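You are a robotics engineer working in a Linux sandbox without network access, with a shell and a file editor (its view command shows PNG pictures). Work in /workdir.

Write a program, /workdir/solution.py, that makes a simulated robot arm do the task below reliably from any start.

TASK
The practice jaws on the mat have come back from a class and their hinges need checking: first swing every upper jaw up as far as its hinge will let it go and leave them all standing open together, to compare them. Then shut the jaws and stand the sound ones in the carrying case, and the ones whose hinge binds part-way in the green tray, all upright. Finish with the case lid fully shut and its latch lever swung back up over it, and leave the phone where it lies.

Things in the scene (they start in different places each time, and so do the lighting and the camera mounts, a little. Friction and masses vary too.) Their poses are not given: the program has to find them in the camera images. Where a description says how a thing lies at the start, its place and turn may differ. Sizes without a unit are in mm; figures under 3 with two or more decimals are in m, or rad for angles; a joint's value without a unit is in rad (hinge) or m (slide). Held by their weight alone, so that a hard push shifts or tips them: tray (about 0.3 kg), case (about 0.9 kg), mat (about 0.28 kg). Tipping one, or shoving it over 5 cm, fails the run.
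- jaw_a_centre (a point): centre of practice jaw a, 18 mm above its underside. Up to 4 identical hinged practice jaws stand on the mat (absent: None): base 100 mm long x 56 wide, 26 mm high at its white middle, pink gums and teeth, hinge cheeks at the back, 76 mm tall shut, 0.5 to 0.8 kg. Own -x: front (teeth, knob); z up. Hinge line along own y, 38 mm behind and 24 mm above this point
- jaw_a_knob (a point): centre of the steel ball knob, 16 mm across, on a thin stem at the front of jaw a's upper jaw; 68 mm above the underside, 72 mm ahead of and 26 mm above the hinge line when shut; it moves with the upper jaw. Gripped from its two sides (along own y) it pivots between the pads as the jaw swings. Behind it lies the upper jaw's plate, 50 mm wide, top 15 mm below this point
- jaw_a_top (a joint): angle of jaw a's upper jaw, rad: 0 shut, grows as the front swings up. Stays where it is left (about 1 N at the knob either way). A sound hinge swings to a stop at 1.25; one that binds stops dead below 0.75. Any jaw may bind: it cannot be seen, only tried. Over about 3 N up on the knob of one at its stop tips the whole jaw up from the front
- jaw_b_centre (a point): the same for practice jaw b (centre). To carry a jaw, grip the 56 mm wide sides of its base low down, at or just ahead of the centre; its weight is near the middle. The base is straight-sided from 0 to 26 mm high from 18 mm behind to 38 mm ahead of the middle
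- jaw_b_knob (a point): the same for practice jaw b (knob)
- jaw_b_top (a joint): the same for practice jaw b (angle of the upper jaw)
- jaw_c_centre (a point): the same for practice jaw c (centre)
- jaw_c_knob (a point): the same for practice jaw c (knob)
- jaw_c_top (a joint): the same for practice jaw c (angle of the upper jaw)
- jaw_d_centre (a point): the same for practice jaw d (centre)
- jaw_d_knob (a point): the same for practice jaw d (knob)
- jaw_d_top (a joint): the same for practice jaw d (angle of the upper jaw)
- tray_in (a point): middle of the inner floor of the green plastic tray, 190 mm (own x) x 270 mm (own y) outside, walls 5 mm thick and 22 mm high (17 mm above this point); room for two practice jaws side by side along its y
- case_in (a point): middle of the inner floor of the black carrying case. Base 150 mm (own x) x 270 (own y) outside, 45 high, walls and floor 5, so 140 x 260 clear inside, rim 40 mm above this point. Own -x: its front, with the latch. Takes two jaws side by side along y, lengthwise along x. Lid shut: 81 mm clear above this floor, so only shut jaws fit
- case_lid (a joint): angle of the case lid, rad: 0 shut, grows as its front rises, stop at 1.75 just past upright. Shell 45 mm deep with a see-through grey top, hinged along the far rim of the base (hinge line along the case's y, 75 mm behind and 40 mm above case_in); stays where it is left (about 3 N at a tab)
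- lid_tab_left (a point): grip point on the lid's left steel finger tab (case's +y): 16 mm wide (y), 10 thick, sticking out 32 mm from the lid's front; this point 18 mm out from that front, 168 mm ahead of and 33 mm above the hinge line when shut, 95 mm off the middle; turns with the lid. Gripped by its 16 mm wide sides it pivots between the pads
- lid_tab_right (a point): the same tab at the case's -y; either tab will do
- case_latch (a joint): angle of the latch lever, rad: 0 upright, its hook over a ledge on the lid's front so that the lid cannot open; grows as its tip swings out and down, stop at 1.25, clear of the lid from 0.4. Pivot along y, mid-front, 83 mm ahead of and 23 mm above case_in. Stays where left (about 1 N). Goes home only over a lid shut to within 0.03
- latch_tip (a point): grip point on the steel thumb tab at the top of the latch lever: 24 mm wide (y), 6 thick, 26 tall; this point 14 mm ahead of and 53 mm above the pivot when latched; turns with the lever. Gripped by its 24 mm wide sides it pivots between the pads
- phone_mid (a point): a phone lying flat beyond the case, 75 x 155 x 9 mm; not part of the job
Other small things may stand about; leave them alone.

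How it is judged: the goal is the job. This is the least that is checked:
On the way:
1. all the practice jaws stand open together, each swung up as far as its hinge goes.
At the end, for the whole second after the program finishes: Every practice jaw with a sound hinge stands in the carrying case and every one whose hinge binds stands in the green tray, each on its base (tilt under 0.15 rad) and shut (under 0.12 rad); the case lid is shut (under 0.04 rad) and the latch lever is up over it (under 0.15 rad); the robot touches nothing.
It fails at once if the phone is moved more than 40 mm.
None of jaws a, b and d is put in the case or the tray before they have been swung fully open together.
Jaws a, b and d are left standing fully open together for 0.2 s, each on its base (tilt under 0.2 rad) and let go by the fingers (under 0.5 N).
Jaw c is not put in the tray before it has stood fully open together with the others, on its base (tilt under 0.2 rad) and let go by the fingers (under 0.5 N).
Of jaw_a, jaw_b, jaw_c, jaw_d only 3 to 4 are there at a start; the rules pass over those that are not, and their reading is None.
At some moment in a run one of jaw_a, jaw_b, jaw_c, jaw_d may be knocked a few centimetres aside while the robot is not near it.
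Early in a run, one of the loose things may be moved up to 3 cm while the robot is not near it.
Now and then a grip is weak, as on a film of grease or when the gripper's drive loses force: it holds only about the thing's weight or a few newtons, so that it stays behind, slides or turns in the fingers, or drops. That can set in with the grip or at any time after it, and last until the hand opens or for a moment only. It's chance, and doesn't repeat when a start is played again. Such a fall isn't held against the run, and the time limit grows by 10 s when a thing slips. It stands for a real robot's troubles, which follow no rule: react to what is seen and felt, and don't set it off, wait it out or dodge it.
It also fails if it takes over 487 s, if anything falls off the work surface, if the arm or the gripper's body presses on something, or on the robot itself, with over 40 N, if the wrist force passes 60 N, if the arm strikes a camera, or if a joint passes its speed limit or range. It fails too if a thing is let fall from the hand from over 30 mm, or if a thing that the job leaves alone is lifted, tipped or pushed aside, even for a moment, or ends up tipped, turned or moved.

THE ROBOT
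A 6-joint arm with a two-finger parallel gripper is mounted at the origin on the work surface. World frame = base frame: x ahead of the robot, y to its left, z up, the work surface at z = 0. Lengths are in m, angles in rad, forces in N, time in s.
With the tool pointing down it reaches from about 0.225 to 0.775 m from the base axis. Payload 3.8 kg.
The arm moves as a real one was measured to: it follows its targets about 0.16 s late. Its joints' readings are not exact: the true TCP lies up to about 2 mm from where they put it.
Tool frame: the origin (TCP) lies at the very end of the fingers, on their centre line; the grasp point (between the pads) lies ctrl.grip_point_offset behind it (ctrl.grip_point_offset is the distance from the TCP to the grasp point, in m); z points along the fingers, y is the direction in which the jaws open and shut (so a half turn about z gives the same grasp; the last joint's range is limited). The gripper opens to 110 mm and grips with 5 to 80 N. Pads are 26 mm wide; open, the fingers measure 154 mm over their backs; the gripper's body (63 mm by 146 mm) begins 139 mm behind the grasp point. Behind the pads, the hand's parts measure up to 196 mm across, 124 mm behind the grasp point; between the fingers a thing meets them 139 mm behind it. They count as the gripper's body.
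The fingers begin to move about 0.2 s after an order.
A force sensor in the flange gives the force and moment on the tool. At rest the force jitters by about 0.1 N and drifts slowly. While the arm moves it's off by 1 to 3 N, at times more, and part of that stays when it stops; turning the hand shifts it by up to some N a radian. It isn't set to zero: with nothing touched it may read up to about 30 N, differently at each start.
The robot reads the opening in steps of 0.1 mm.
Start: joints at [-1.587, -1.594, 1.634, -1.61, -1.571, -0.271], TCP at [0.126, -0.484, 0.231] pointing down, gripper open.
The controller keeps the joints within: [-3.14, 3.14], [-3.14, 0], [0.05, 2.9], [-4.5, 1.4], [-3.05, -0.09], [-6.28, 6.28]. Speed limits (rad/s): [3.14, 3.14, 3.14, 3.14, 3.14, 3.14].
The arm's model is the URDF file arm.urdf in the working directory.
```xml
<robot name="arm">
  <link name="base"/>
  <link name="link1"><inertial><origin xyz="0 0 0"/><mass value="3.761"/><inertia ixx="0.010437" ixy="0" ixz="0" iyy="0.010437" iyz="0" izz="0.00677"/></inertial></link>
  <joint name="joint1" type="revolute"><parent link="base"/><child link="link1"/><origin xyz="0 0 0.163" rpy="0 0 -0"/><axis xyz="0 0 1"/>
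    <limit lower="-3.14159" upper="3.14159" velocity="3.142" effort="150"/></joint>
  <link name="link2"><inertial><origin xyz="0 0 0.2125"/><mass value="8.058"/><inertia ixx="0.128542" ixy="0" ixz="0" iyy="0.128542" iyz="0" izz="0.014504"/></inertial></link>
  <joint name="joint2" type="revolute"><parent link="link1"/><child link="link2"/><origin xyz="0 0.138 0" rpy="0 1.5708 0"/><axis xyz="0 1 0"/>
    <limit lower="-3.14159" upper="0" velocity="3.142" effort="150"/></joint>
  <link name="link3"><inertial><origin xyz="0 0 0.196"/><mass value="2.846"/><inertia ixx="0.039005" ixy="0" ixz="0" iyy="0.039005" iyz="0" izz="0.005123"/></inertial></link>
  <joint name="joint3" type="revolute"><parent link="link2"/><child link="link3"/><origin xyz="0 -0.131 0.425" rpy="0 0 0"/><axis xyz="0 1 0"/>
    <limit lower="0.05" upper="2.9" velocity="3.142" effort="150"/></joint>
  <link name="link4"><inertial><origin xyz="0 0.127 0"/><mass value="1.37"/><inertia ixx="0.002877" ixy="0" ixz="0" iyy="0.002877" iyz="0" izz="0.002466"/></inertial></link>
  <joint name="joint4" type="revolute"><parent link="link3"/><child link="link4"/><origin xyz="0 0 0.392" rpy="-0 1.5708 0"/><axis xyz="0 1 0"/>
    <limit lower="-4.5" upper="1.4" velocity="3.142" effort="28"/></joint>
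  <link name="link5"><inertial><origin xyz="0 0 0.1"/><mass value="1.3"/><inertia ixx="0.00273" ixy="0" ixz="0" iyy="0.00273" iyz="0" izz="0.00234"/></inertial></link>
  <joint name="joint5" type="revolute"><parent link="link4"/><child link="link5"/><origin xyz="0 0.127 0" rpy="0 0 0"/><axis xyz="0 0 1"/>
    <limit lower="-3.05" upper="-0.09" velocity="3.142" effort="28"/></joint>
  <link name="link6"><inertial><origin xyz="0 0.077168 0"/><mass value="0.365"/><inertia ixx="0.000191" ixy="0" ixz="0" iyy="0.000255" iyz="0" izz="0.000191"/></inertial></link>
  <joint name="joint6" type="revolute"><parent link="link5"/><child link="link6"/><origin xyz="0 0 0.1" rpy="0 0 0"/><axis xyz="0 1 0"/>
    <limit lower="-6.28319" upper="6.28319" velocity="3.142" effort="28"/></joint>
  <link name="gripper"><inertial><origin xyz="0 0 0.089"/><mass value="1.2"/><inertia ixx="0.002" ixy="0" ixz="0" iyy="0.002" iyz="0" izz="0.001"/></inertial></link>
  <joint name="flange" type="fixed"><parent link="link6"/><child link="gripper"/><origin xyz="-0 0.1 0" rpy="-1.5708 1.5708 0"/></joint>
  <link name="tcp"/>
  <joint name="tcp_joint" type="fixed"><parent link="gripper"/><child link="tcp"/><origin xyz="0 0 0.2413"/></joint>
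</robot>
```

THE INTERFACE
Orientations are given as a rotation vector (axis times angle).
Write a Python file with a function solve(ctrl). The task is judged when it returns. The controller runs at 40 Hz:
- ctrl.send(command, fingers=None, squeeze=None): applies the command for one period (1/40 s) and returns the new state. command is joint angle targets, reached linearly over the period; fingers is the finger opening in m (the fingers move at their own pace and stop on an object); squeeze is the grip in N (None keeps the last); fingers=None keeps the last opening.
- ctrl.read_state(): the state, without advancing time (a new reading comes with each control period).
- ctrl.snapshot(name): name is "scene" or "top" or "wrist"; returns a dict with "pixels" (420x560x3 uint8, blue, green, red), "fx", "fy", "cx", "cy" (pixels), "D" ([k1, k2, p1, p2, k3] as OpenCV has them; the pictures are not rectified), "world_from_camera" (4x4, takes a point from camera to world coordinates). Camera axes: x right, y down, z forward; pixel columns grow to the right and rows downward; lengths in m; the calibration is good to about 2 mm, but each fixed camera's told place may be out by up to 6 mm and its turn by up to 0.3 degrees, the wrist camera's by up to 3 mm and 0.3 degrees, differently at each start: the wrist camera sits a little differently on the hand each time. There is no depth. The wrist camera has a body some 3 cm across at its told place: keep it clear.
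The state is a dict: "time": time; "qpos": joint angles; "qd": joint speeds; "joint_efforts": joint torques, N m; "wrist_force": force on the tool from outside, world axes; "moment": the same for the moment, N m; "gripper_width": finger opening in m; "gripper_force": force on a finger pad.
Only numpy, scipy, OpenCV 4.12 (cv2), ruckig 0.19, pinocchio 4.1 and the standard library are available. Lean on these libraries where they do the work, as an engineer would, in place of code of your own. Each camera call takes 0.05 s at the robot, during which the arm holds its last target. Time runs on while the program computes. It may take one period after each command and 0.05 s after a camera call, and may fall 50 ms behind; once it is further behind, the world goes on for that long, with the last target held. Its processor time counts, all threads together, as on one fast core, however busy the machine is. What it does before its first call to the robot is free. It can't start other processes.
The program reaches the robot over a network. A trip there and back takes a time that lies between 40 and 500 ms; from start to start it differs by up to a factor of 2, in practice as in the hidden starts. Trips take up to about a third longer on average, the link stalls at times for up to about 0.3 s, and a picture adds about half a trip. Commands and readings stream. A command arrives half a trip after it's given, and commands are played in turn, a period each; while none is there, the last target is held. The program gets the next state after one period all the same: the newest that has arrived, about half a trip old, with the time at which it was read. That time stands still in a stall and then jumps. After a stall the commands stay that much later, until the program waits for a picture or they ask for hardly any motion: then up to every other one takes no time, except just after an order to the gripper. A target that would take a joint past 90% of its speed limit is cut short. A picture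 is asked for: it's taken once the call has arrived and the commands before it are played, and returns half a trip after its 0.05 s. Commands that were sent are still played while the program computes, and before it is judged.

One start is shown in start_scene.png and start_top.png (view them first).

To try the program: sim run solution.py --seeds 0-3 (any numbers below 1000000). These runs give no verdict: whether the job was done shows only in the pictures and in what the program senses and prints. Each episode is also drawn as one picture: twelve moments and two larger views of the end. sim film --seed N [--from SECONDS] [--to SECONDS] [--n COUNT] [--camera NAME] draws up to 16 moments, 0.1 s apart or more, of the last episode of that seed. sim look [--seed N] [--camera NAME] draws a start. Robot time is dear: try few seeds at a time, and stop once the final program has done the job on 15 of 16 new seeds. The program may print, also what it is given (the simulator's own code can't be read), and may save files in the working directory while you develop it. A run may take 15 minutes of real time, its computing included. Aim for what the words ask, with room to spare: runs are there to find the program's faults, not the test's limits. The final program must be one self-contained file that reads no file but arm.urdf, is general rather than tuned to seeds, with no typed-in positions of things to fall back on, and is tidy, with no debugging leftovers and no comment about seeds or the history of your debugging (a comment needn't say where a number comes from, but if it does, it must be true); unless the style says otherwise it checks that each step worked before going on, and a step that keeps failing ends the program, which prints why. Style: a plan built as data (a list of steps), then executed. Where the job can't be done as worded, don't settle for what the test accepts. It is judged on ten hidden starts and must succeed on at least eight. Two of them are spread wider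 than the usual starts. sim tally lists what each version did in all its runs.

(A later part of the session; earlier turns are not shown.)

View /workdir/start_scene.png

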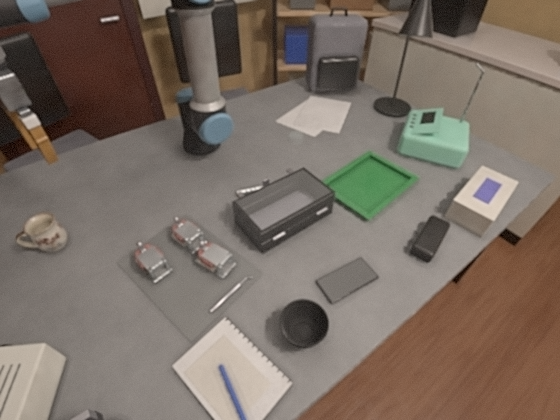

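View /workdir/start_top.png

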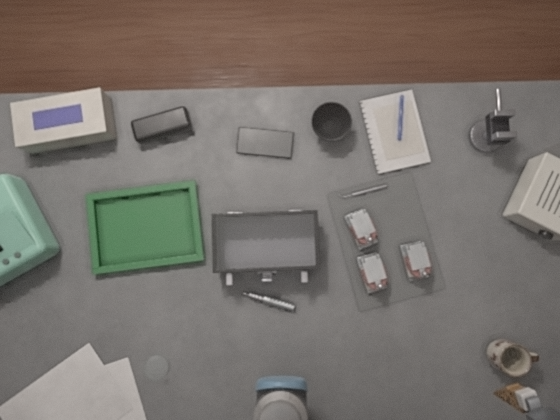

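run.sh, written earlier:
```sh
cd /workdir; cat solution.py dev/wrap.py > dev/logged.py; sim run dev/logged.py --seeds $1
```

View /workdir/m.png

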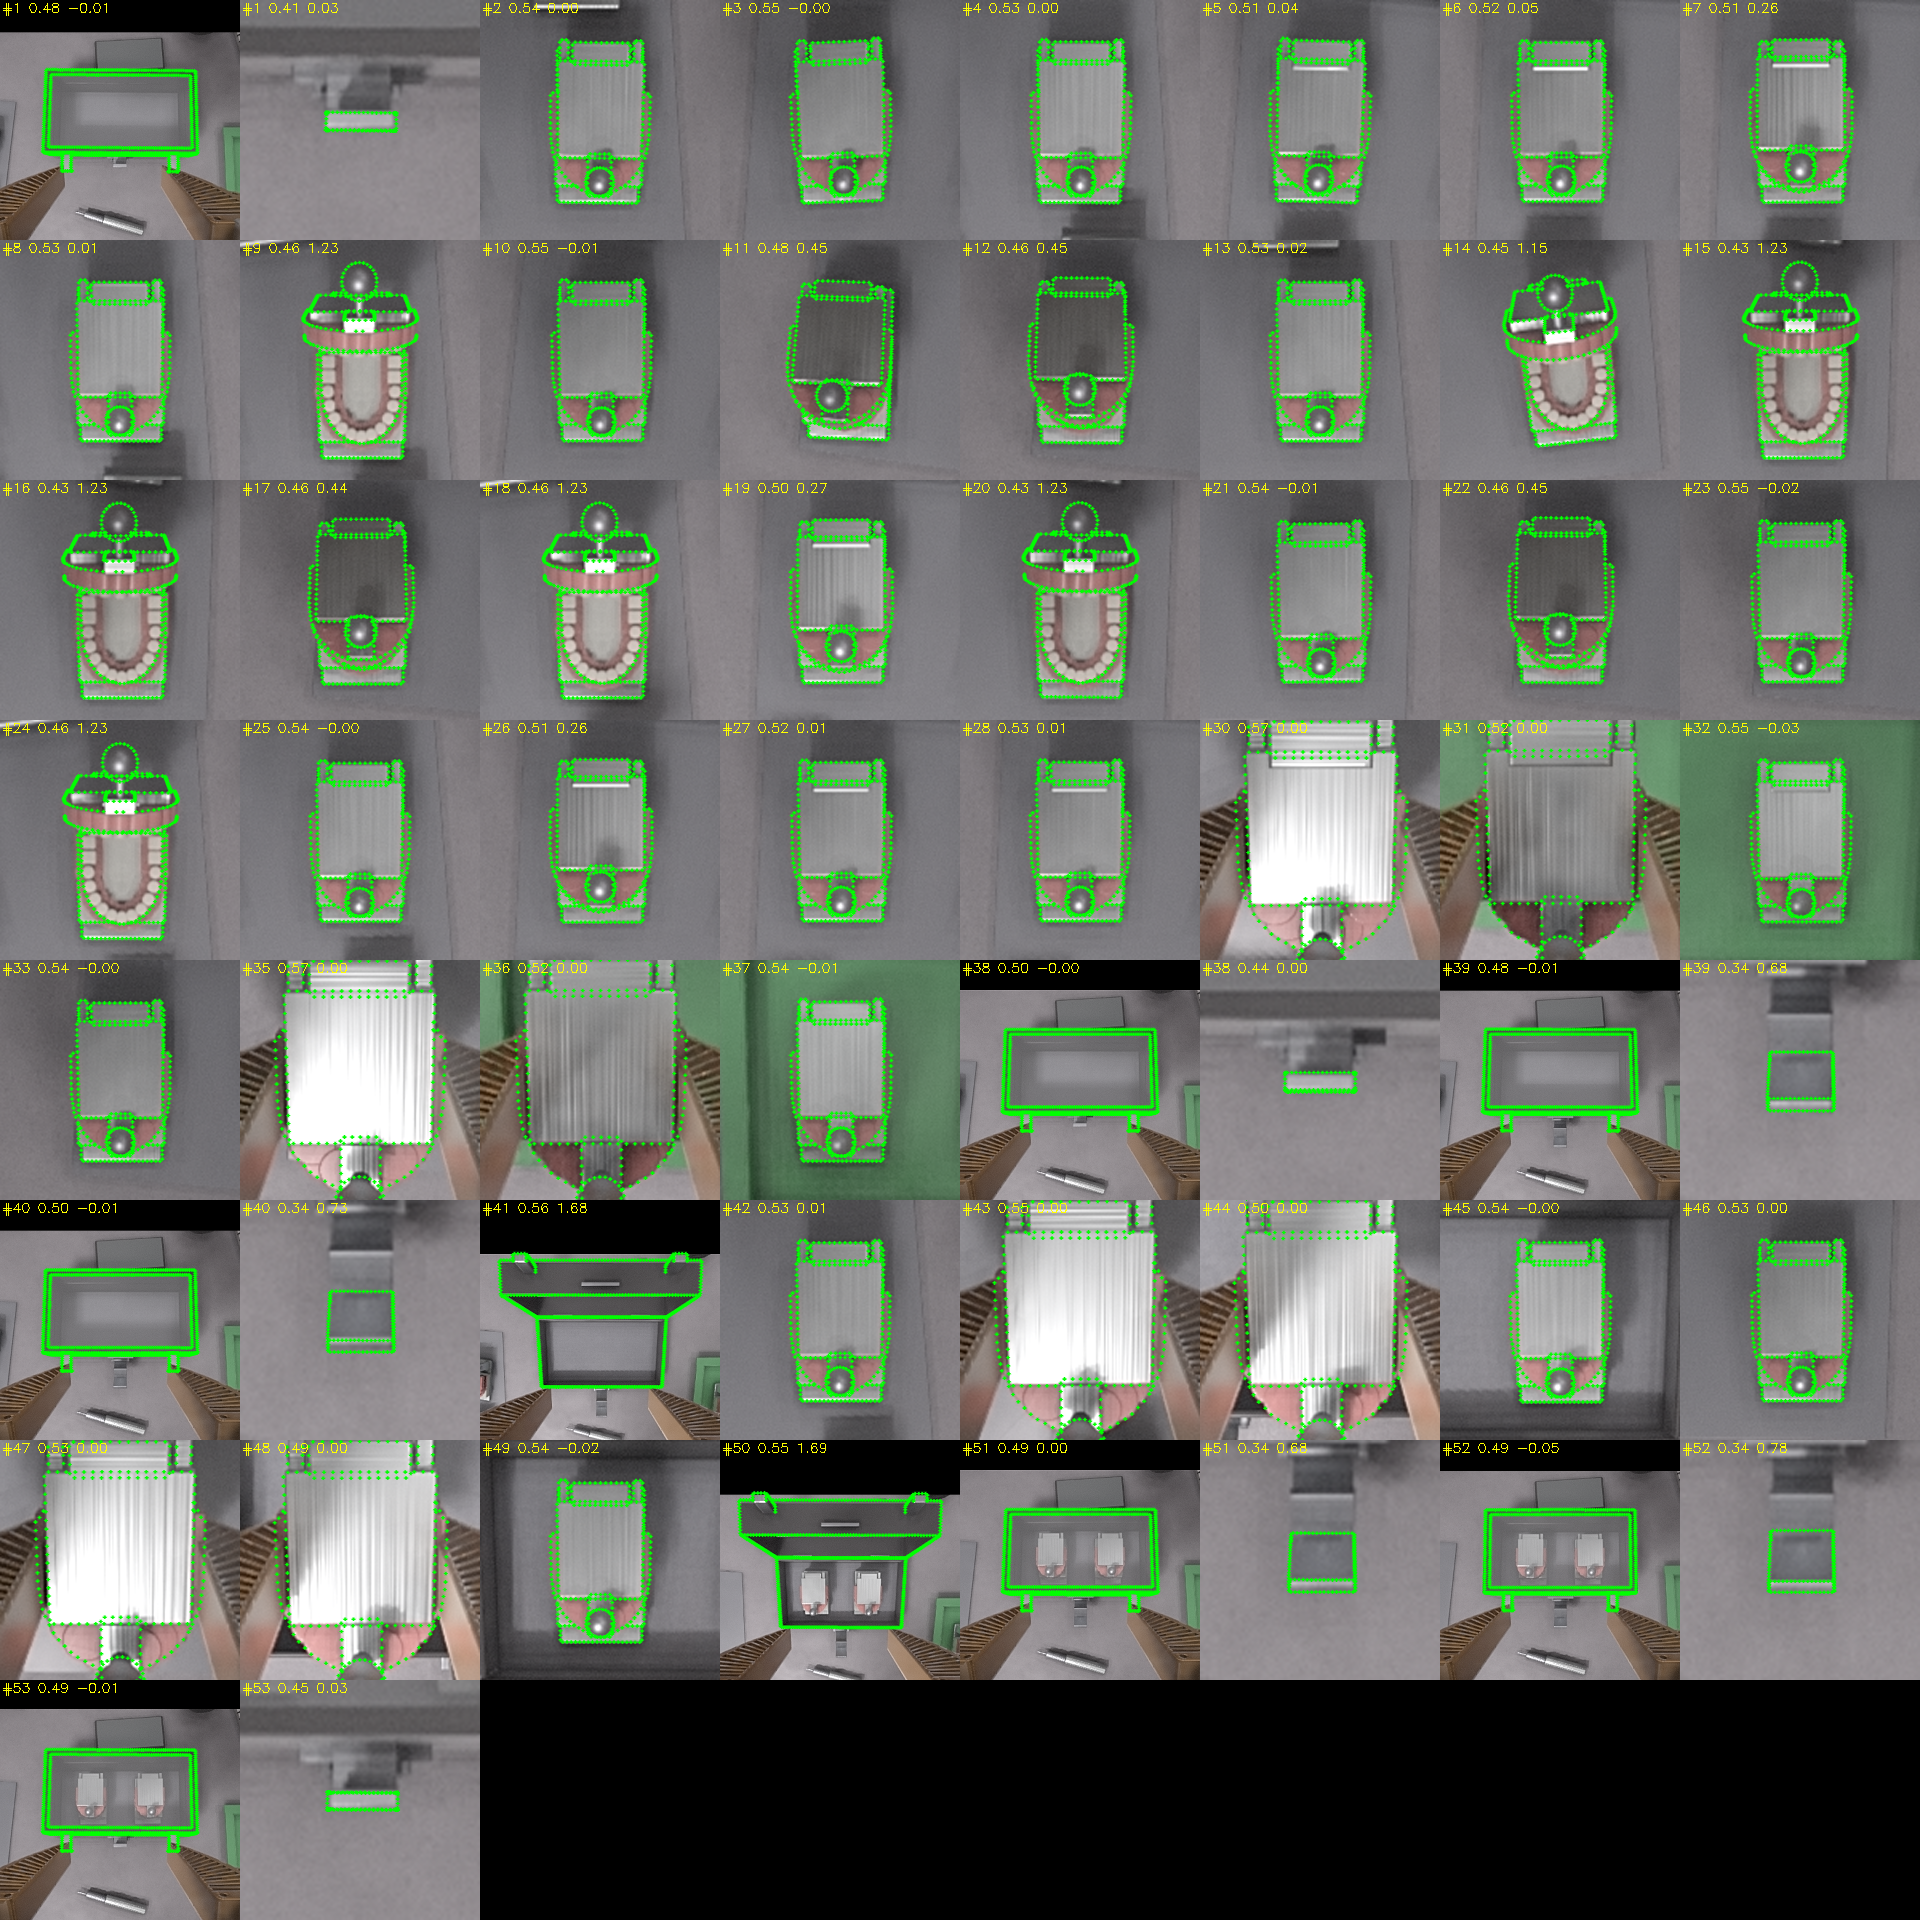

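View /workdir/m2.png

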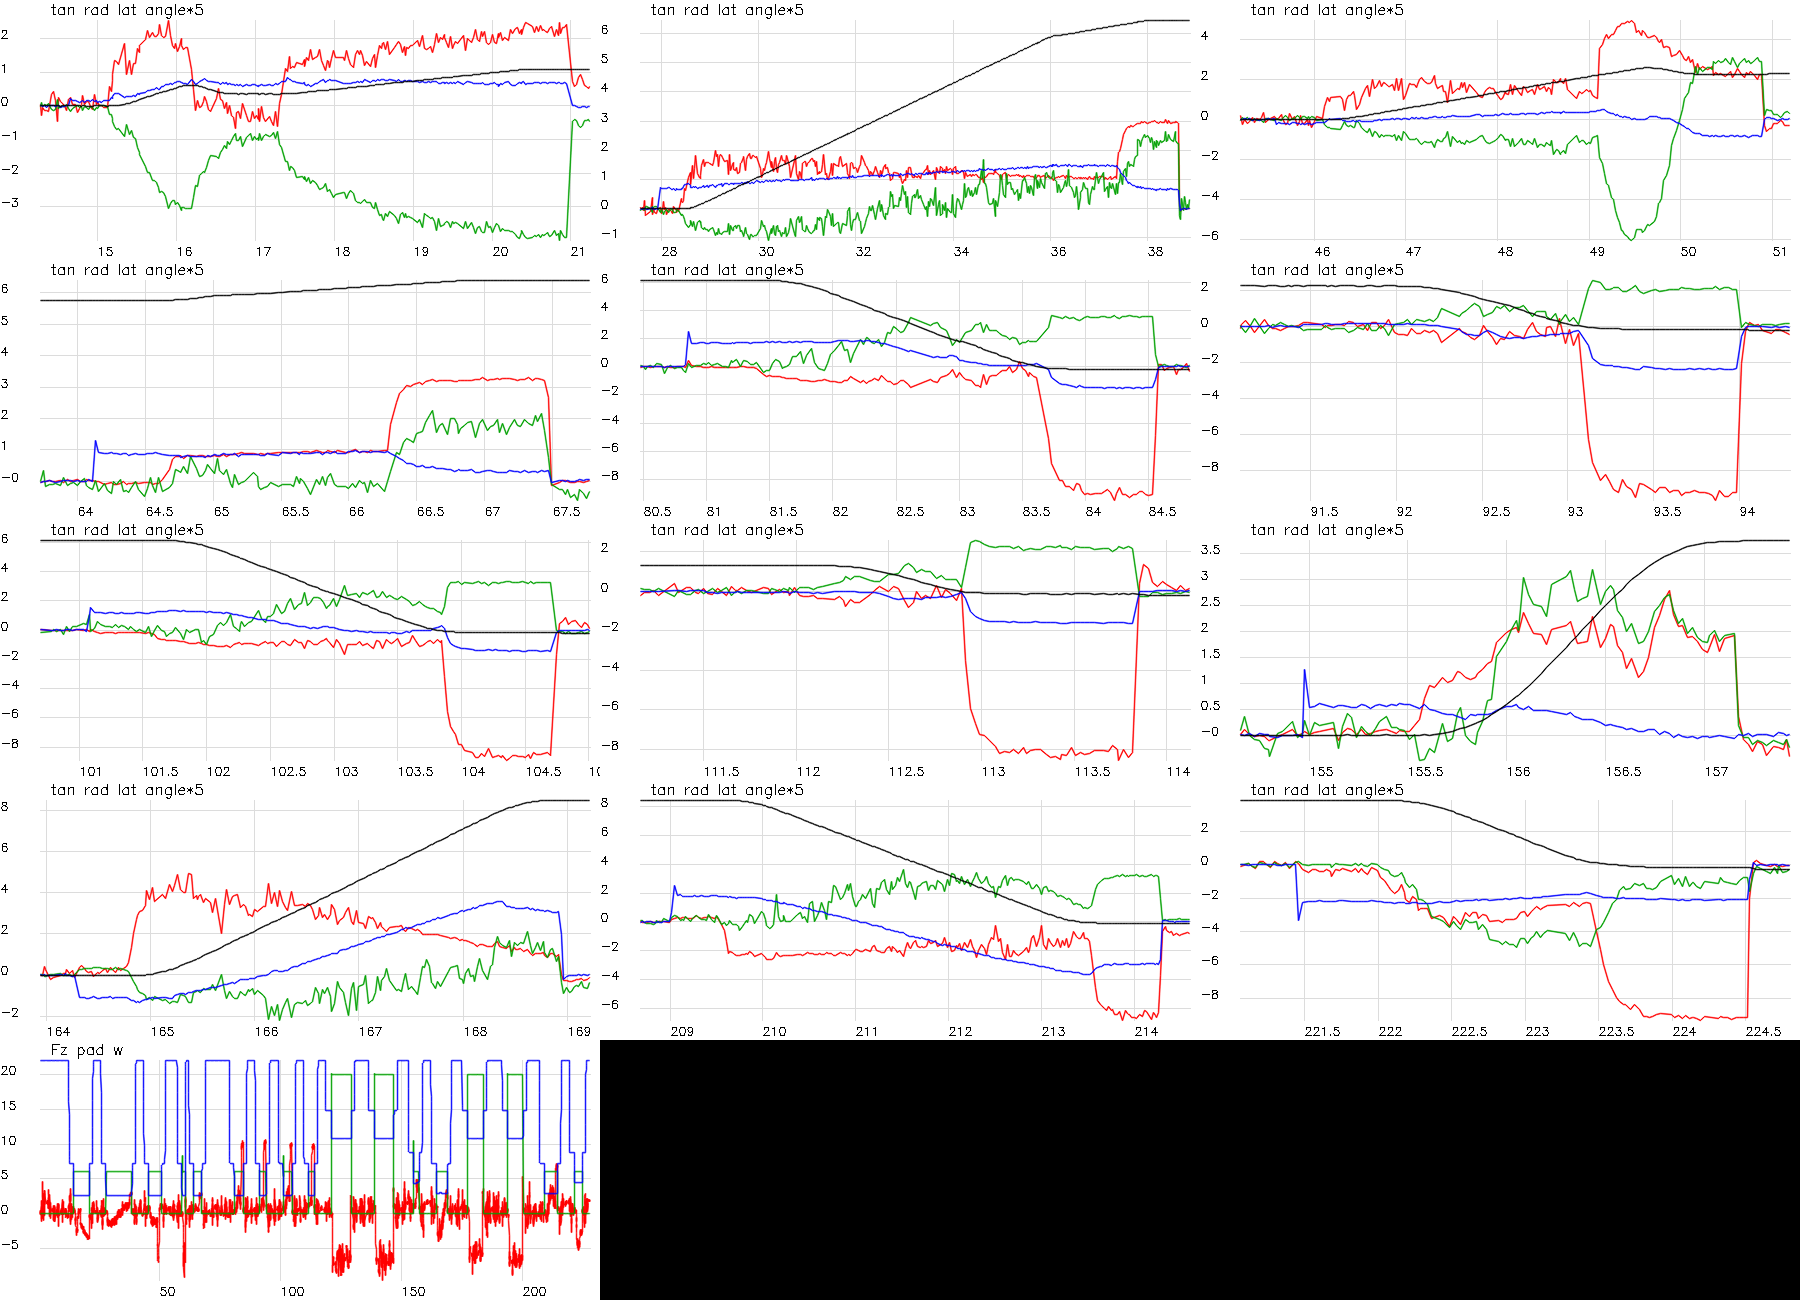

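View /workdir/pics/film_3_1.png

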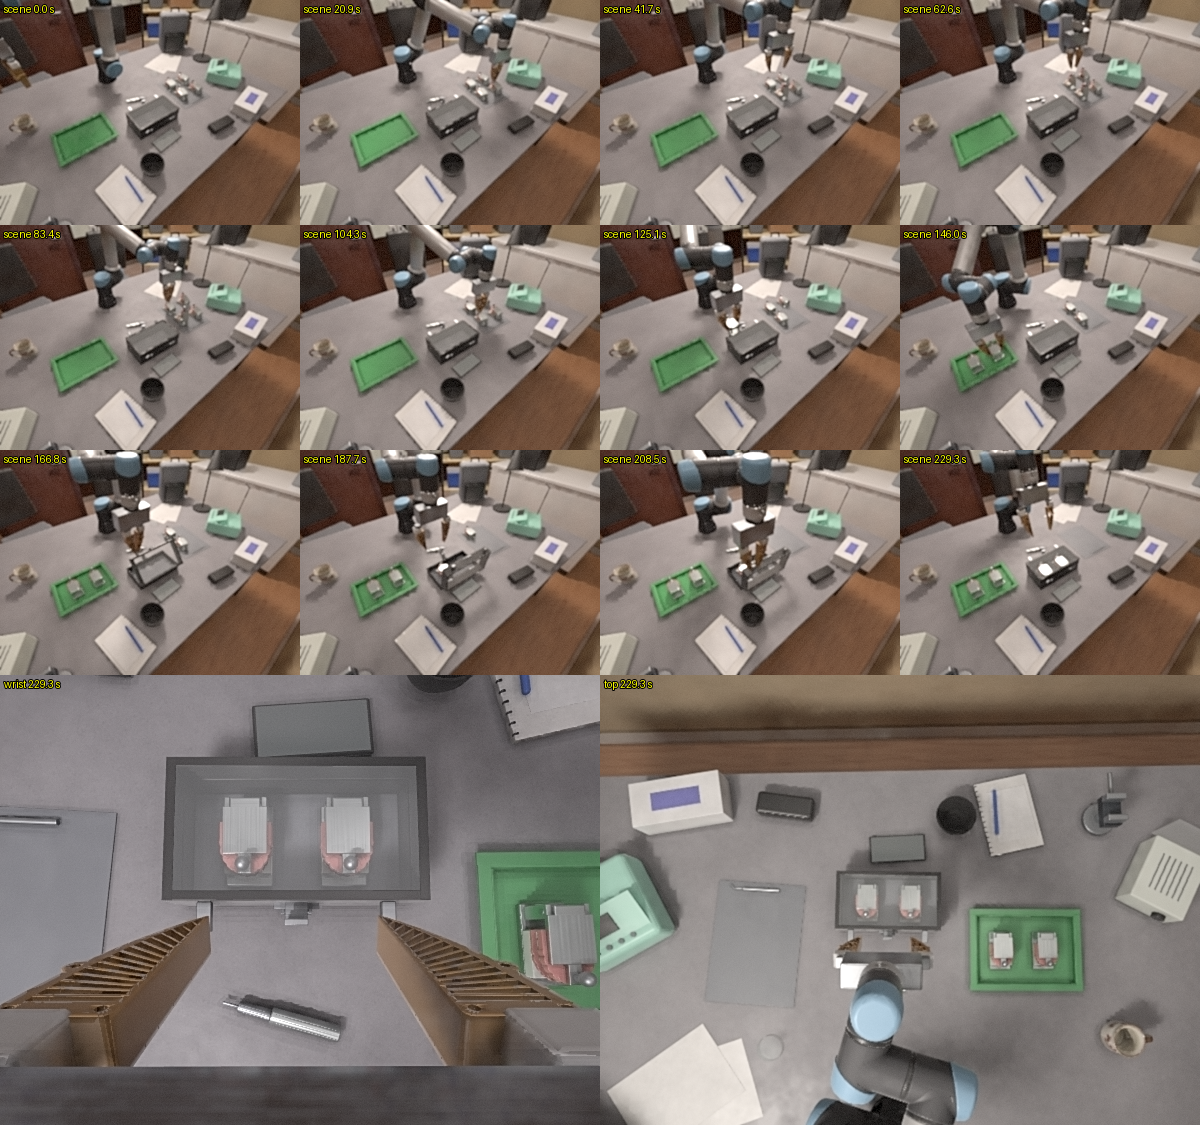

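```bash
cd /workdir; python3 - <<'E'
import sys;sys.path.insert(0,'dev');sys.path.insert(0,'.')
from vt import *
from solution import *
L=pickle.load(open('data/run_602c0c.pkl','rb'))
for i,n,sc,p,eye in L['fits']:
    if n=='CASE' and p[LID]<.2:
        v=View(L['shots'][i]);v.eye=eye
        print(i,[(a,round(v.fit(CASE,changed(p,LID,a),{X:.004,Y:.002,YAW:.01})[0],3).item()) for a in(-.06,-.04,-.02,-.01,0,.01,.02,.04,.06,.1)],[(a,round(v.fit(CASE,changed(changed(p,LID,0),Z,a),{X:.004,Y:.002,YAW:.01})[0],3).item()) for a in(-.004,-.002,0,.002,.004)])
        if i==52:v.bgr=L['shots'][i]['pixels'];a=overlay(v,CASE,v.fit(CASE,changed(p,LID,0),{X:.004,Y:.002,YAW:.01})[1],170,5)
cv2.imwrite('m.png',a[350:1400])
E
```

View /workdir/m.png

```text
1 [(-0.06, 0.465), (-0.04, 0.468), (-0.02, 0.474), (-0.01, 0.48), (0, 0.475), (0.01, 0.471), (0.02, 0.467), (0.04, 0.44), (0.06, 0.426), (0.1, 0.381)] [(-0.004, 0.463), (-0.002, 0.494), (0, 0.475), (0.002, 0.434), (0.004, 0.375)]
38 [(-0.06, 0.49), (-0.04, 0.486), (-0.02, 0.48), (-0.01, 0.489), (0, 0.487), (0.01, 0.481), (0.02, 0.47), (0.04, 0.441), (0.06, 0.414), (0.1, 0.375)] [(-0.004, 0.473), (-0.002, 0.502), (0, 0.487), (0.002, 0.45), (0.004, 0.391)]
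39 [(-0.06, 0.491), (-0.04, 0.482), (-0.02, 0.466), (-0.01, 0.472), (0, 0.469), (0.01, 0.465), (0.02, 0.459), (0.04, 0.437), (0.06, 0.413), (0.1, 0.381)] [(-0.004, 0.454), (-0.002, 0.482), (0, 0.469), (0.002, 0.421), (0.004, 0.378)]
40 [(-0.06, 0.496), (-0.04, 0.492), (-0.02, 0.486), (-0.01, 0.489), (0, 0.488), (0.01, 0.482), (0.02, 0.471), (0.04, 0.436), (0.06, 0.419), (0.1, 0.383)] [(-0.004, 0.468), (-0.002, 0.5), (0, 0.488), (0.002, 0.448), (0.004, 0.38)]
51 [(-0.06, 0.499), (-0.04, 0.497), (-0.02, 0.473), (-0.01, 0.479), (0, 0.481), (0.01, 0.479), (0.02, 0.468), (0.04, 0.438), (0.06, 0.406), (0.1, 0.37)] [(-0.004, 0.452), (-0.002, 0.484), (0, 0.481), (0.002, 0.437), (0.004, 0.39)]
52 [(-0.06, 0.475), (-0.04, 0.465), (-0.02, 0.457), (-0.01, 0.462), (0, 0.459), (0.01, 0.455), (0.02, 0.455), (0.04, 0.431), (0.06, 0.417), (0.1, 0.341)] [(-0.004, 0.456), (-0.002, 0.48), (0, 0.459), (0.002, 0.408), (0.004, 0.361)]
53 [(-0.06, 0.478), (-0.04, 0.48), (-0.02, 0.469), (-0.01, 0.469), (0, 0.463), (0.01, 0.462), (0.02, 0.455), (0.04, 0.427), (0.06, 0.408), (0.1, 0.364)] [(-0.004, 0.457), (-0.002, 0.483), (0, 0.463), (0.002, 0.432), (0.004, 0.373)]
```

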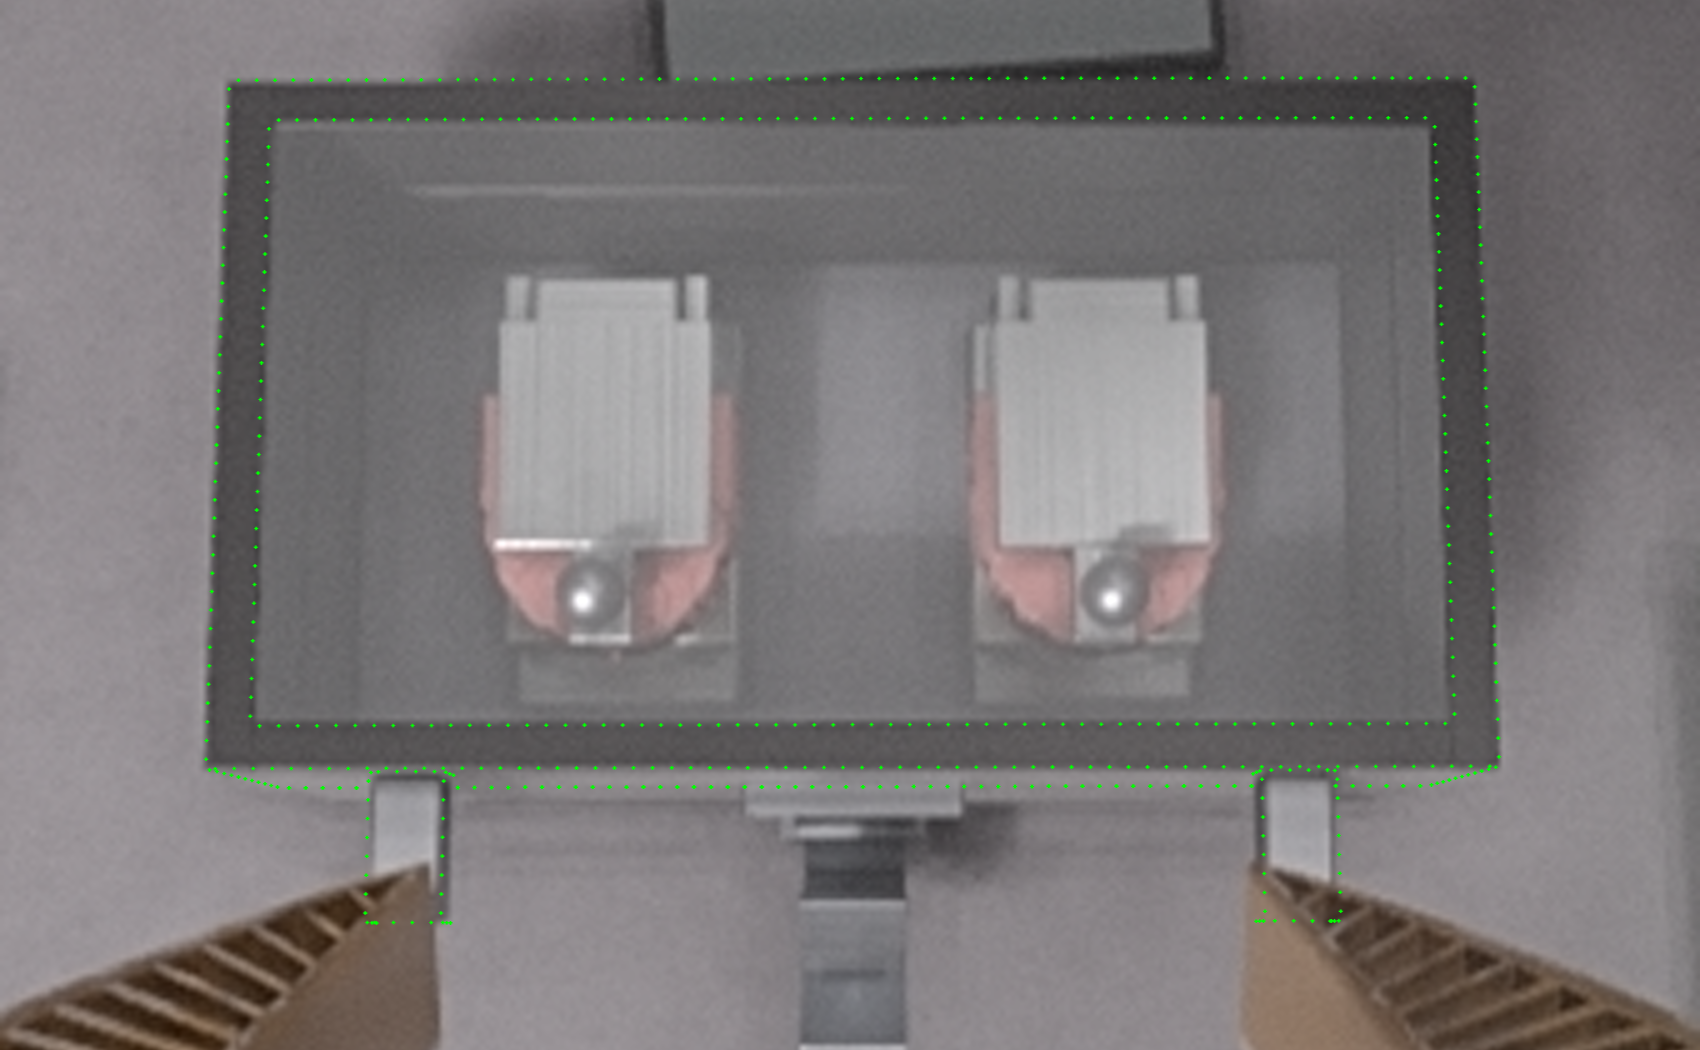

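```bash
cd /workdir; cat > dev/ed.py <<'E'
s=open('/workdir/solution.py').read()
def rep(a,b):
    global s
    assert s.count(a)==1,(s.count(a),a);s=s.replace(a,b)
def span(a,b,new):
    global s
    i=s.index(a);j=s.index(b,i);s=s[:i]+new+s[j:]
def save():open('/workdir/solution.py','w').write(s)
E
PYTHONPATH=dev python3 - <<'E'
from ed import *
rep('''        self.pink = np.clip((redness - np.median(redness[::4, ::4]) - 0.04) / 0.14, 0, 1)
''','''        tint = np.median(redness[np.abs(red - green) <= np.quantile(np.abs(red - green)[::4, ::4], 0.4)])
        self.pink = np.clip((redness - np.clip(tint, -0.05, 0.05) - 0.05) / 0.14, 0, 1)
''')
span('    def recent(self','    def tool_at','''    def recent(self, seconds, before=None):
        """The latest readings, or those up to the time `before`; at least three, as the link may have stalled."""
        found = [r for r in self.readings if before is None or r.time <= before]
        count = sum(r.time >= found[-1].time - seconds for r in found)
        return found[-max(count, 3):]

''')
rep('''        self.wait_until(lambda: np.ptp([r.width for r in self.recent(0.1)]) < 0.3 * MM)
''','''        self.wait_until(lambda: np.ptp([r.width for r in self.recent(0.12)]) < 0.3 * MM
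                        and (self.now.pad_force > 0.2 or self.now.width < 2 * MM))
''')
rep('''        self.wait(0.3)
        return held, self.recent(0.2)''','''        opened = self.now.time
        self.wait_until(lambda: self.recent(0.25)[0].time > opened + 0.03)
        return held, self.recent(0.25)''')
span('def load(','    def take(self','''def load(readings, free, depth):
    """Mean force on the fingers, `depth` behind their tips, less that in the `free` readings.

    The part across the fingers is taken from the moments, which are far steadier than the force readings.
    """
    force = np.mean([r.force for r in readings], axis=0) - np.mean([r.force for r in free], axis=0)
    moment = np.mean([r.moment for r in readings], axis=0) - np.mean([r.moment for r in free], axis=0)
    along = -rotation_of(readings[-1].hand)[:, 2]
    return np.cross(moment, along) / (SENSOR_TO_TCP - depth) + along * (force @ along)


class Swing:
    """The hand on a hinged part's handle: it keeps its pitch and follows the arc while the handle pivots."""

    DEPTH = 8 * MM    # the handle is held this far behind the fingertips
    SQUEEZE = 6.0     # light, so that the handle slides in the pads before any force grows large

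    def __init__(self, arm, hinge, pose, pitch=0.0):
        self.arm, self.hinge, self.pose = arm, hinge, pose.copy()
        self.angle, self.free = pose[hinge.index], None
        self.attitude = make_pose([0, 0, 0], pose[YAW], pitch)
        self.backwards = rotation_of(self.attitude)[:, 2]

    def hand_at(self, angle):
        return self.attitude + make_pose(self.hinge.handle_at(self.pose, angle) - self.DEPTH * self.backwards)

''')
rep('reading.hand[:3] + self.DEPTH * UP','reading.hand[:3] + self.DEPTH * self.backwards')
span('    def open_jaw(self','    def reopen_jaws','''    def open_jaw(self, jaw):
        """Swing the upper jaw up until its stop is felt, and let go while it bears on the stop."""
        arm = self.arm
        swing = Swing(arm, KNOB, changed(jaw.pose, TOP, max(jaw.pose[TOP], 0)), FEELING_PITCH)
        swing.take(self.safe_height)
        if swing.angle > 0.2:    # take a run-up, in which to feel the free hinge
            swing.turn(swing.angle - 0.2, 0.5)
            arm.settle(0.1)
        start, friction = swing.angle, []

        def threshold():
            """Above the free hinge's resistance, and more so where that rests on the noisier readings."""
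            doubt = abs(KNOB.opening_direction(swing.pose, swing.angle) @ swing.backwards)
            return np.median(friction[-60:]) + 0.55 + 0.7 * doubt if len(friction) > 12 else 3.0

        def blocked():
            resistance = swing.resistance(arm.recent(0.1))
            if resistance > threshold():
                return True
            if resistance > 0.4 and swing.angle_at(arm.now) > start + 0.03:
                friction.append(resistance)
            return False

        last_stretch = SOUND_STOP - 0.06
        while swing.angle < last_stretch - 0.01 and swing.turn(last_stretch, 0.16, blocked):
            # The readings come late, so the hand has overshot: lower the jaw back on to its base.
            swing.turn(min(swing.angle_at(arm.recent(0.1)[0]) + 0.025, swing.angle), 0.2)
            if swing.steady_resistance() > threshold() or swing.turn(swing.angle + 0.12, 0.05, blocked):
                break
        else:
            swing.turn(SOUND_STOP + 0.2, 0.06, blocked)
        swing.steady_resistance()
        bore_on_stop = swing.let_go() > np.clip(threshold() - 0.2, 1.5, 2.3)
        jaw.pose[TOP] = min(swing.angle, SOUND_STOP)
        jaw.felt_stop = jaw.pose[TOP] if bore_on_stop else None

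''')
rep('''    felt_stop: bool = False    # the hinge was held against a stop when the knob was last let go
    stop: float = None         # the angle at which it then stood''','''    felt_stop: float = None    # the hand's angle when it last let go of the knob, if the hinge bore on a stop
    stop: float = None         # the angle at which the upper jaw was then seen to stand''')
rep('''        if jaw.felt_stop and (angle < BINDS_BELOW + 0.07 or angle > SOUND_STOP - 0.05):
            jaw.stop = angle
        jaw.felt_stop = False
''','''        if jaw.felt_stop is not None and abs(angle - jaw.felt_stop) < 0.08 \\
                and not BINDS_BELOW + 0.07 < angle < SOUND_STOP - 0.06:
            jaw.stop = angle
        jaw.felt_stop = None
''')
rep('SOUND_STOP, BINDS_BELOW = 1.25, 0.75\n','''SOUND_STOP, BINDS_BELOW = 1.25, 0.75
FEELING_PITCH = -0.5    # leaning so, the fingers lie across the knob's path, and the moments show its resistance
''')
rep('        self.shut_lid_reading = None\n','')
rep('        self.shut_lid_reading = np.clip(self.case[LID], -0.02, 0.02)\n','')
rep('return self.case[LID] - self.shut_lid_reading < 0.022','return self.case[LID] == 0')
rep('if self.case[LID] - self.shut_lid_reading >= 0.022:','if self.case[LID] > 0:')
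rep('-0.11, 0.21, -0.3)','-0.11, 0.23, -0.17)')
rep('''            if score < 0.42:
''','''            shut_score, shut = view.fit(CASE, changed(pose, LID, 0), {X: 3 * MM, Y: 3 * MM, Z: 2 * MM, YAW: 0.02})
            if pose[LID] < 0.025 or (pose[LID] < 0.15 and shut_score > score):
                score, pose = shut_score, changed(shut, Z, np.clip(shut[Z], -3 * MM, 3 * MM))
            if score < 0.4:
''')
rep('Swing(self.arm, tab, self.case.copy())','Swing(self.arm, tab, self.case)')
import ed
ed.s=ed.s.replace('Swing(self.arm, LATCH_TAB, self.case.copy())','Swing(self.arm, LATCH_TAB, self.case)')
rep('''        if self.arm.now.pad_force > 0.5:
            self.arm.release(min(FULLY_OPEN, self.arm.now.width + 0.02))
''','''        self.arm.settle()
        self.arm.release(min(FULLY_OPEN, max(self.arm.now.width + 0.02, 0.036)))
''')
save()
E
sed -i 's/s.pose.copy(), \[tuple/s.pose.copy(), s.attitude[4], [tuple/' dev/wrap.py
sed -i 's/for t,ix,h,pose,free in/for t,ix,h,pose,pitch,free in/; s/sw=Swing(arm,hinge,pose)/sw=Swing(arm,hinge,pose,pitch)/' dev/show.py
sh dev/run.sh 1-4
```

```text
seed 1: ran (172.27 s, 4.77 s of it while the program computed)
  peaks (forces smoothed over 0.04 s; joint_speed as a share of its limit): {'wrist_N': 6.36, 'joint_speed': 0.46}
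  printed:
    data/run_c7d465.pkl
    Giving up: could not see that all jaws stand open together: its check never held
seed 2: ran (208.77 s, 4.4 s of it while the program computed)
  peaks (forces smoothed over 0.04 s; joint_speed as a share of its limit): {'wrist_N': 33.07, 'joint_speed': 0.45}
  printed:
    data/run_54f476.pkl
    107.6 s  trouble: stand jaw 1 in the tray: the grip on the jaw was weak
    Finished: jaw 3 is sound (1.24 rad), jaw 2 is sound (1.23 rad), jaw 1 binds (0.43 rad)
seed 3: ran (203.91 s, 4.09 s of it while the program computed)
  peaks (forces smoothed over 0.04 s; joint_speed as a share of its limit): {'wrist_N': 9.69, 'joint_speed': 0.58}
  printed:
    data/run_a9107b.pkl
    145.1 s  trouble: stand jaw 2 in the tray: the fingers shut to 0 mm, not about 16 mm
    178.9 s  trouble: open the latch: the fingers shut to 0 mm, not about 24 mm
    185.4 s  trouble: open the latch: the fingers shut to 0 mm, not about 24 mm
    191.9 s  trouble: open the latch: the fingers shut to 0 mm, not about 24 mm
    198.3 s  trouble: open the latch: the fingers shut to 0 mm, not about 24 mm
    Giving up: could not open the latch: the fingers shut to 0 mm, not about 24 mm
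seed 4: ran (223.19 s, 4.64 s of it while the program computed)
  peaks (forces smoothed over 0.04 s; joint_speed as a share of its limit): {'wrist_N': 25.59, 'joint_speed': 0.49}
  printed:
    data/run_0d4fbc.pkl
    Finished: jaw 3 is sound (1.23 rad), jaw 2 is sound (1.23 rad), jaw 1 binds (0.61 rad)
seed 1 drawn, picture: /workdir/pics/film_7_1.png
seed 2 drawn, picture: /workdir/pics/film_7_2.png
seed 3 drawn, picture: /workdir/pics/film_7_3.png
seed 4 drawn, picture: /workdir/pics/film_7_4.png
4 run
```

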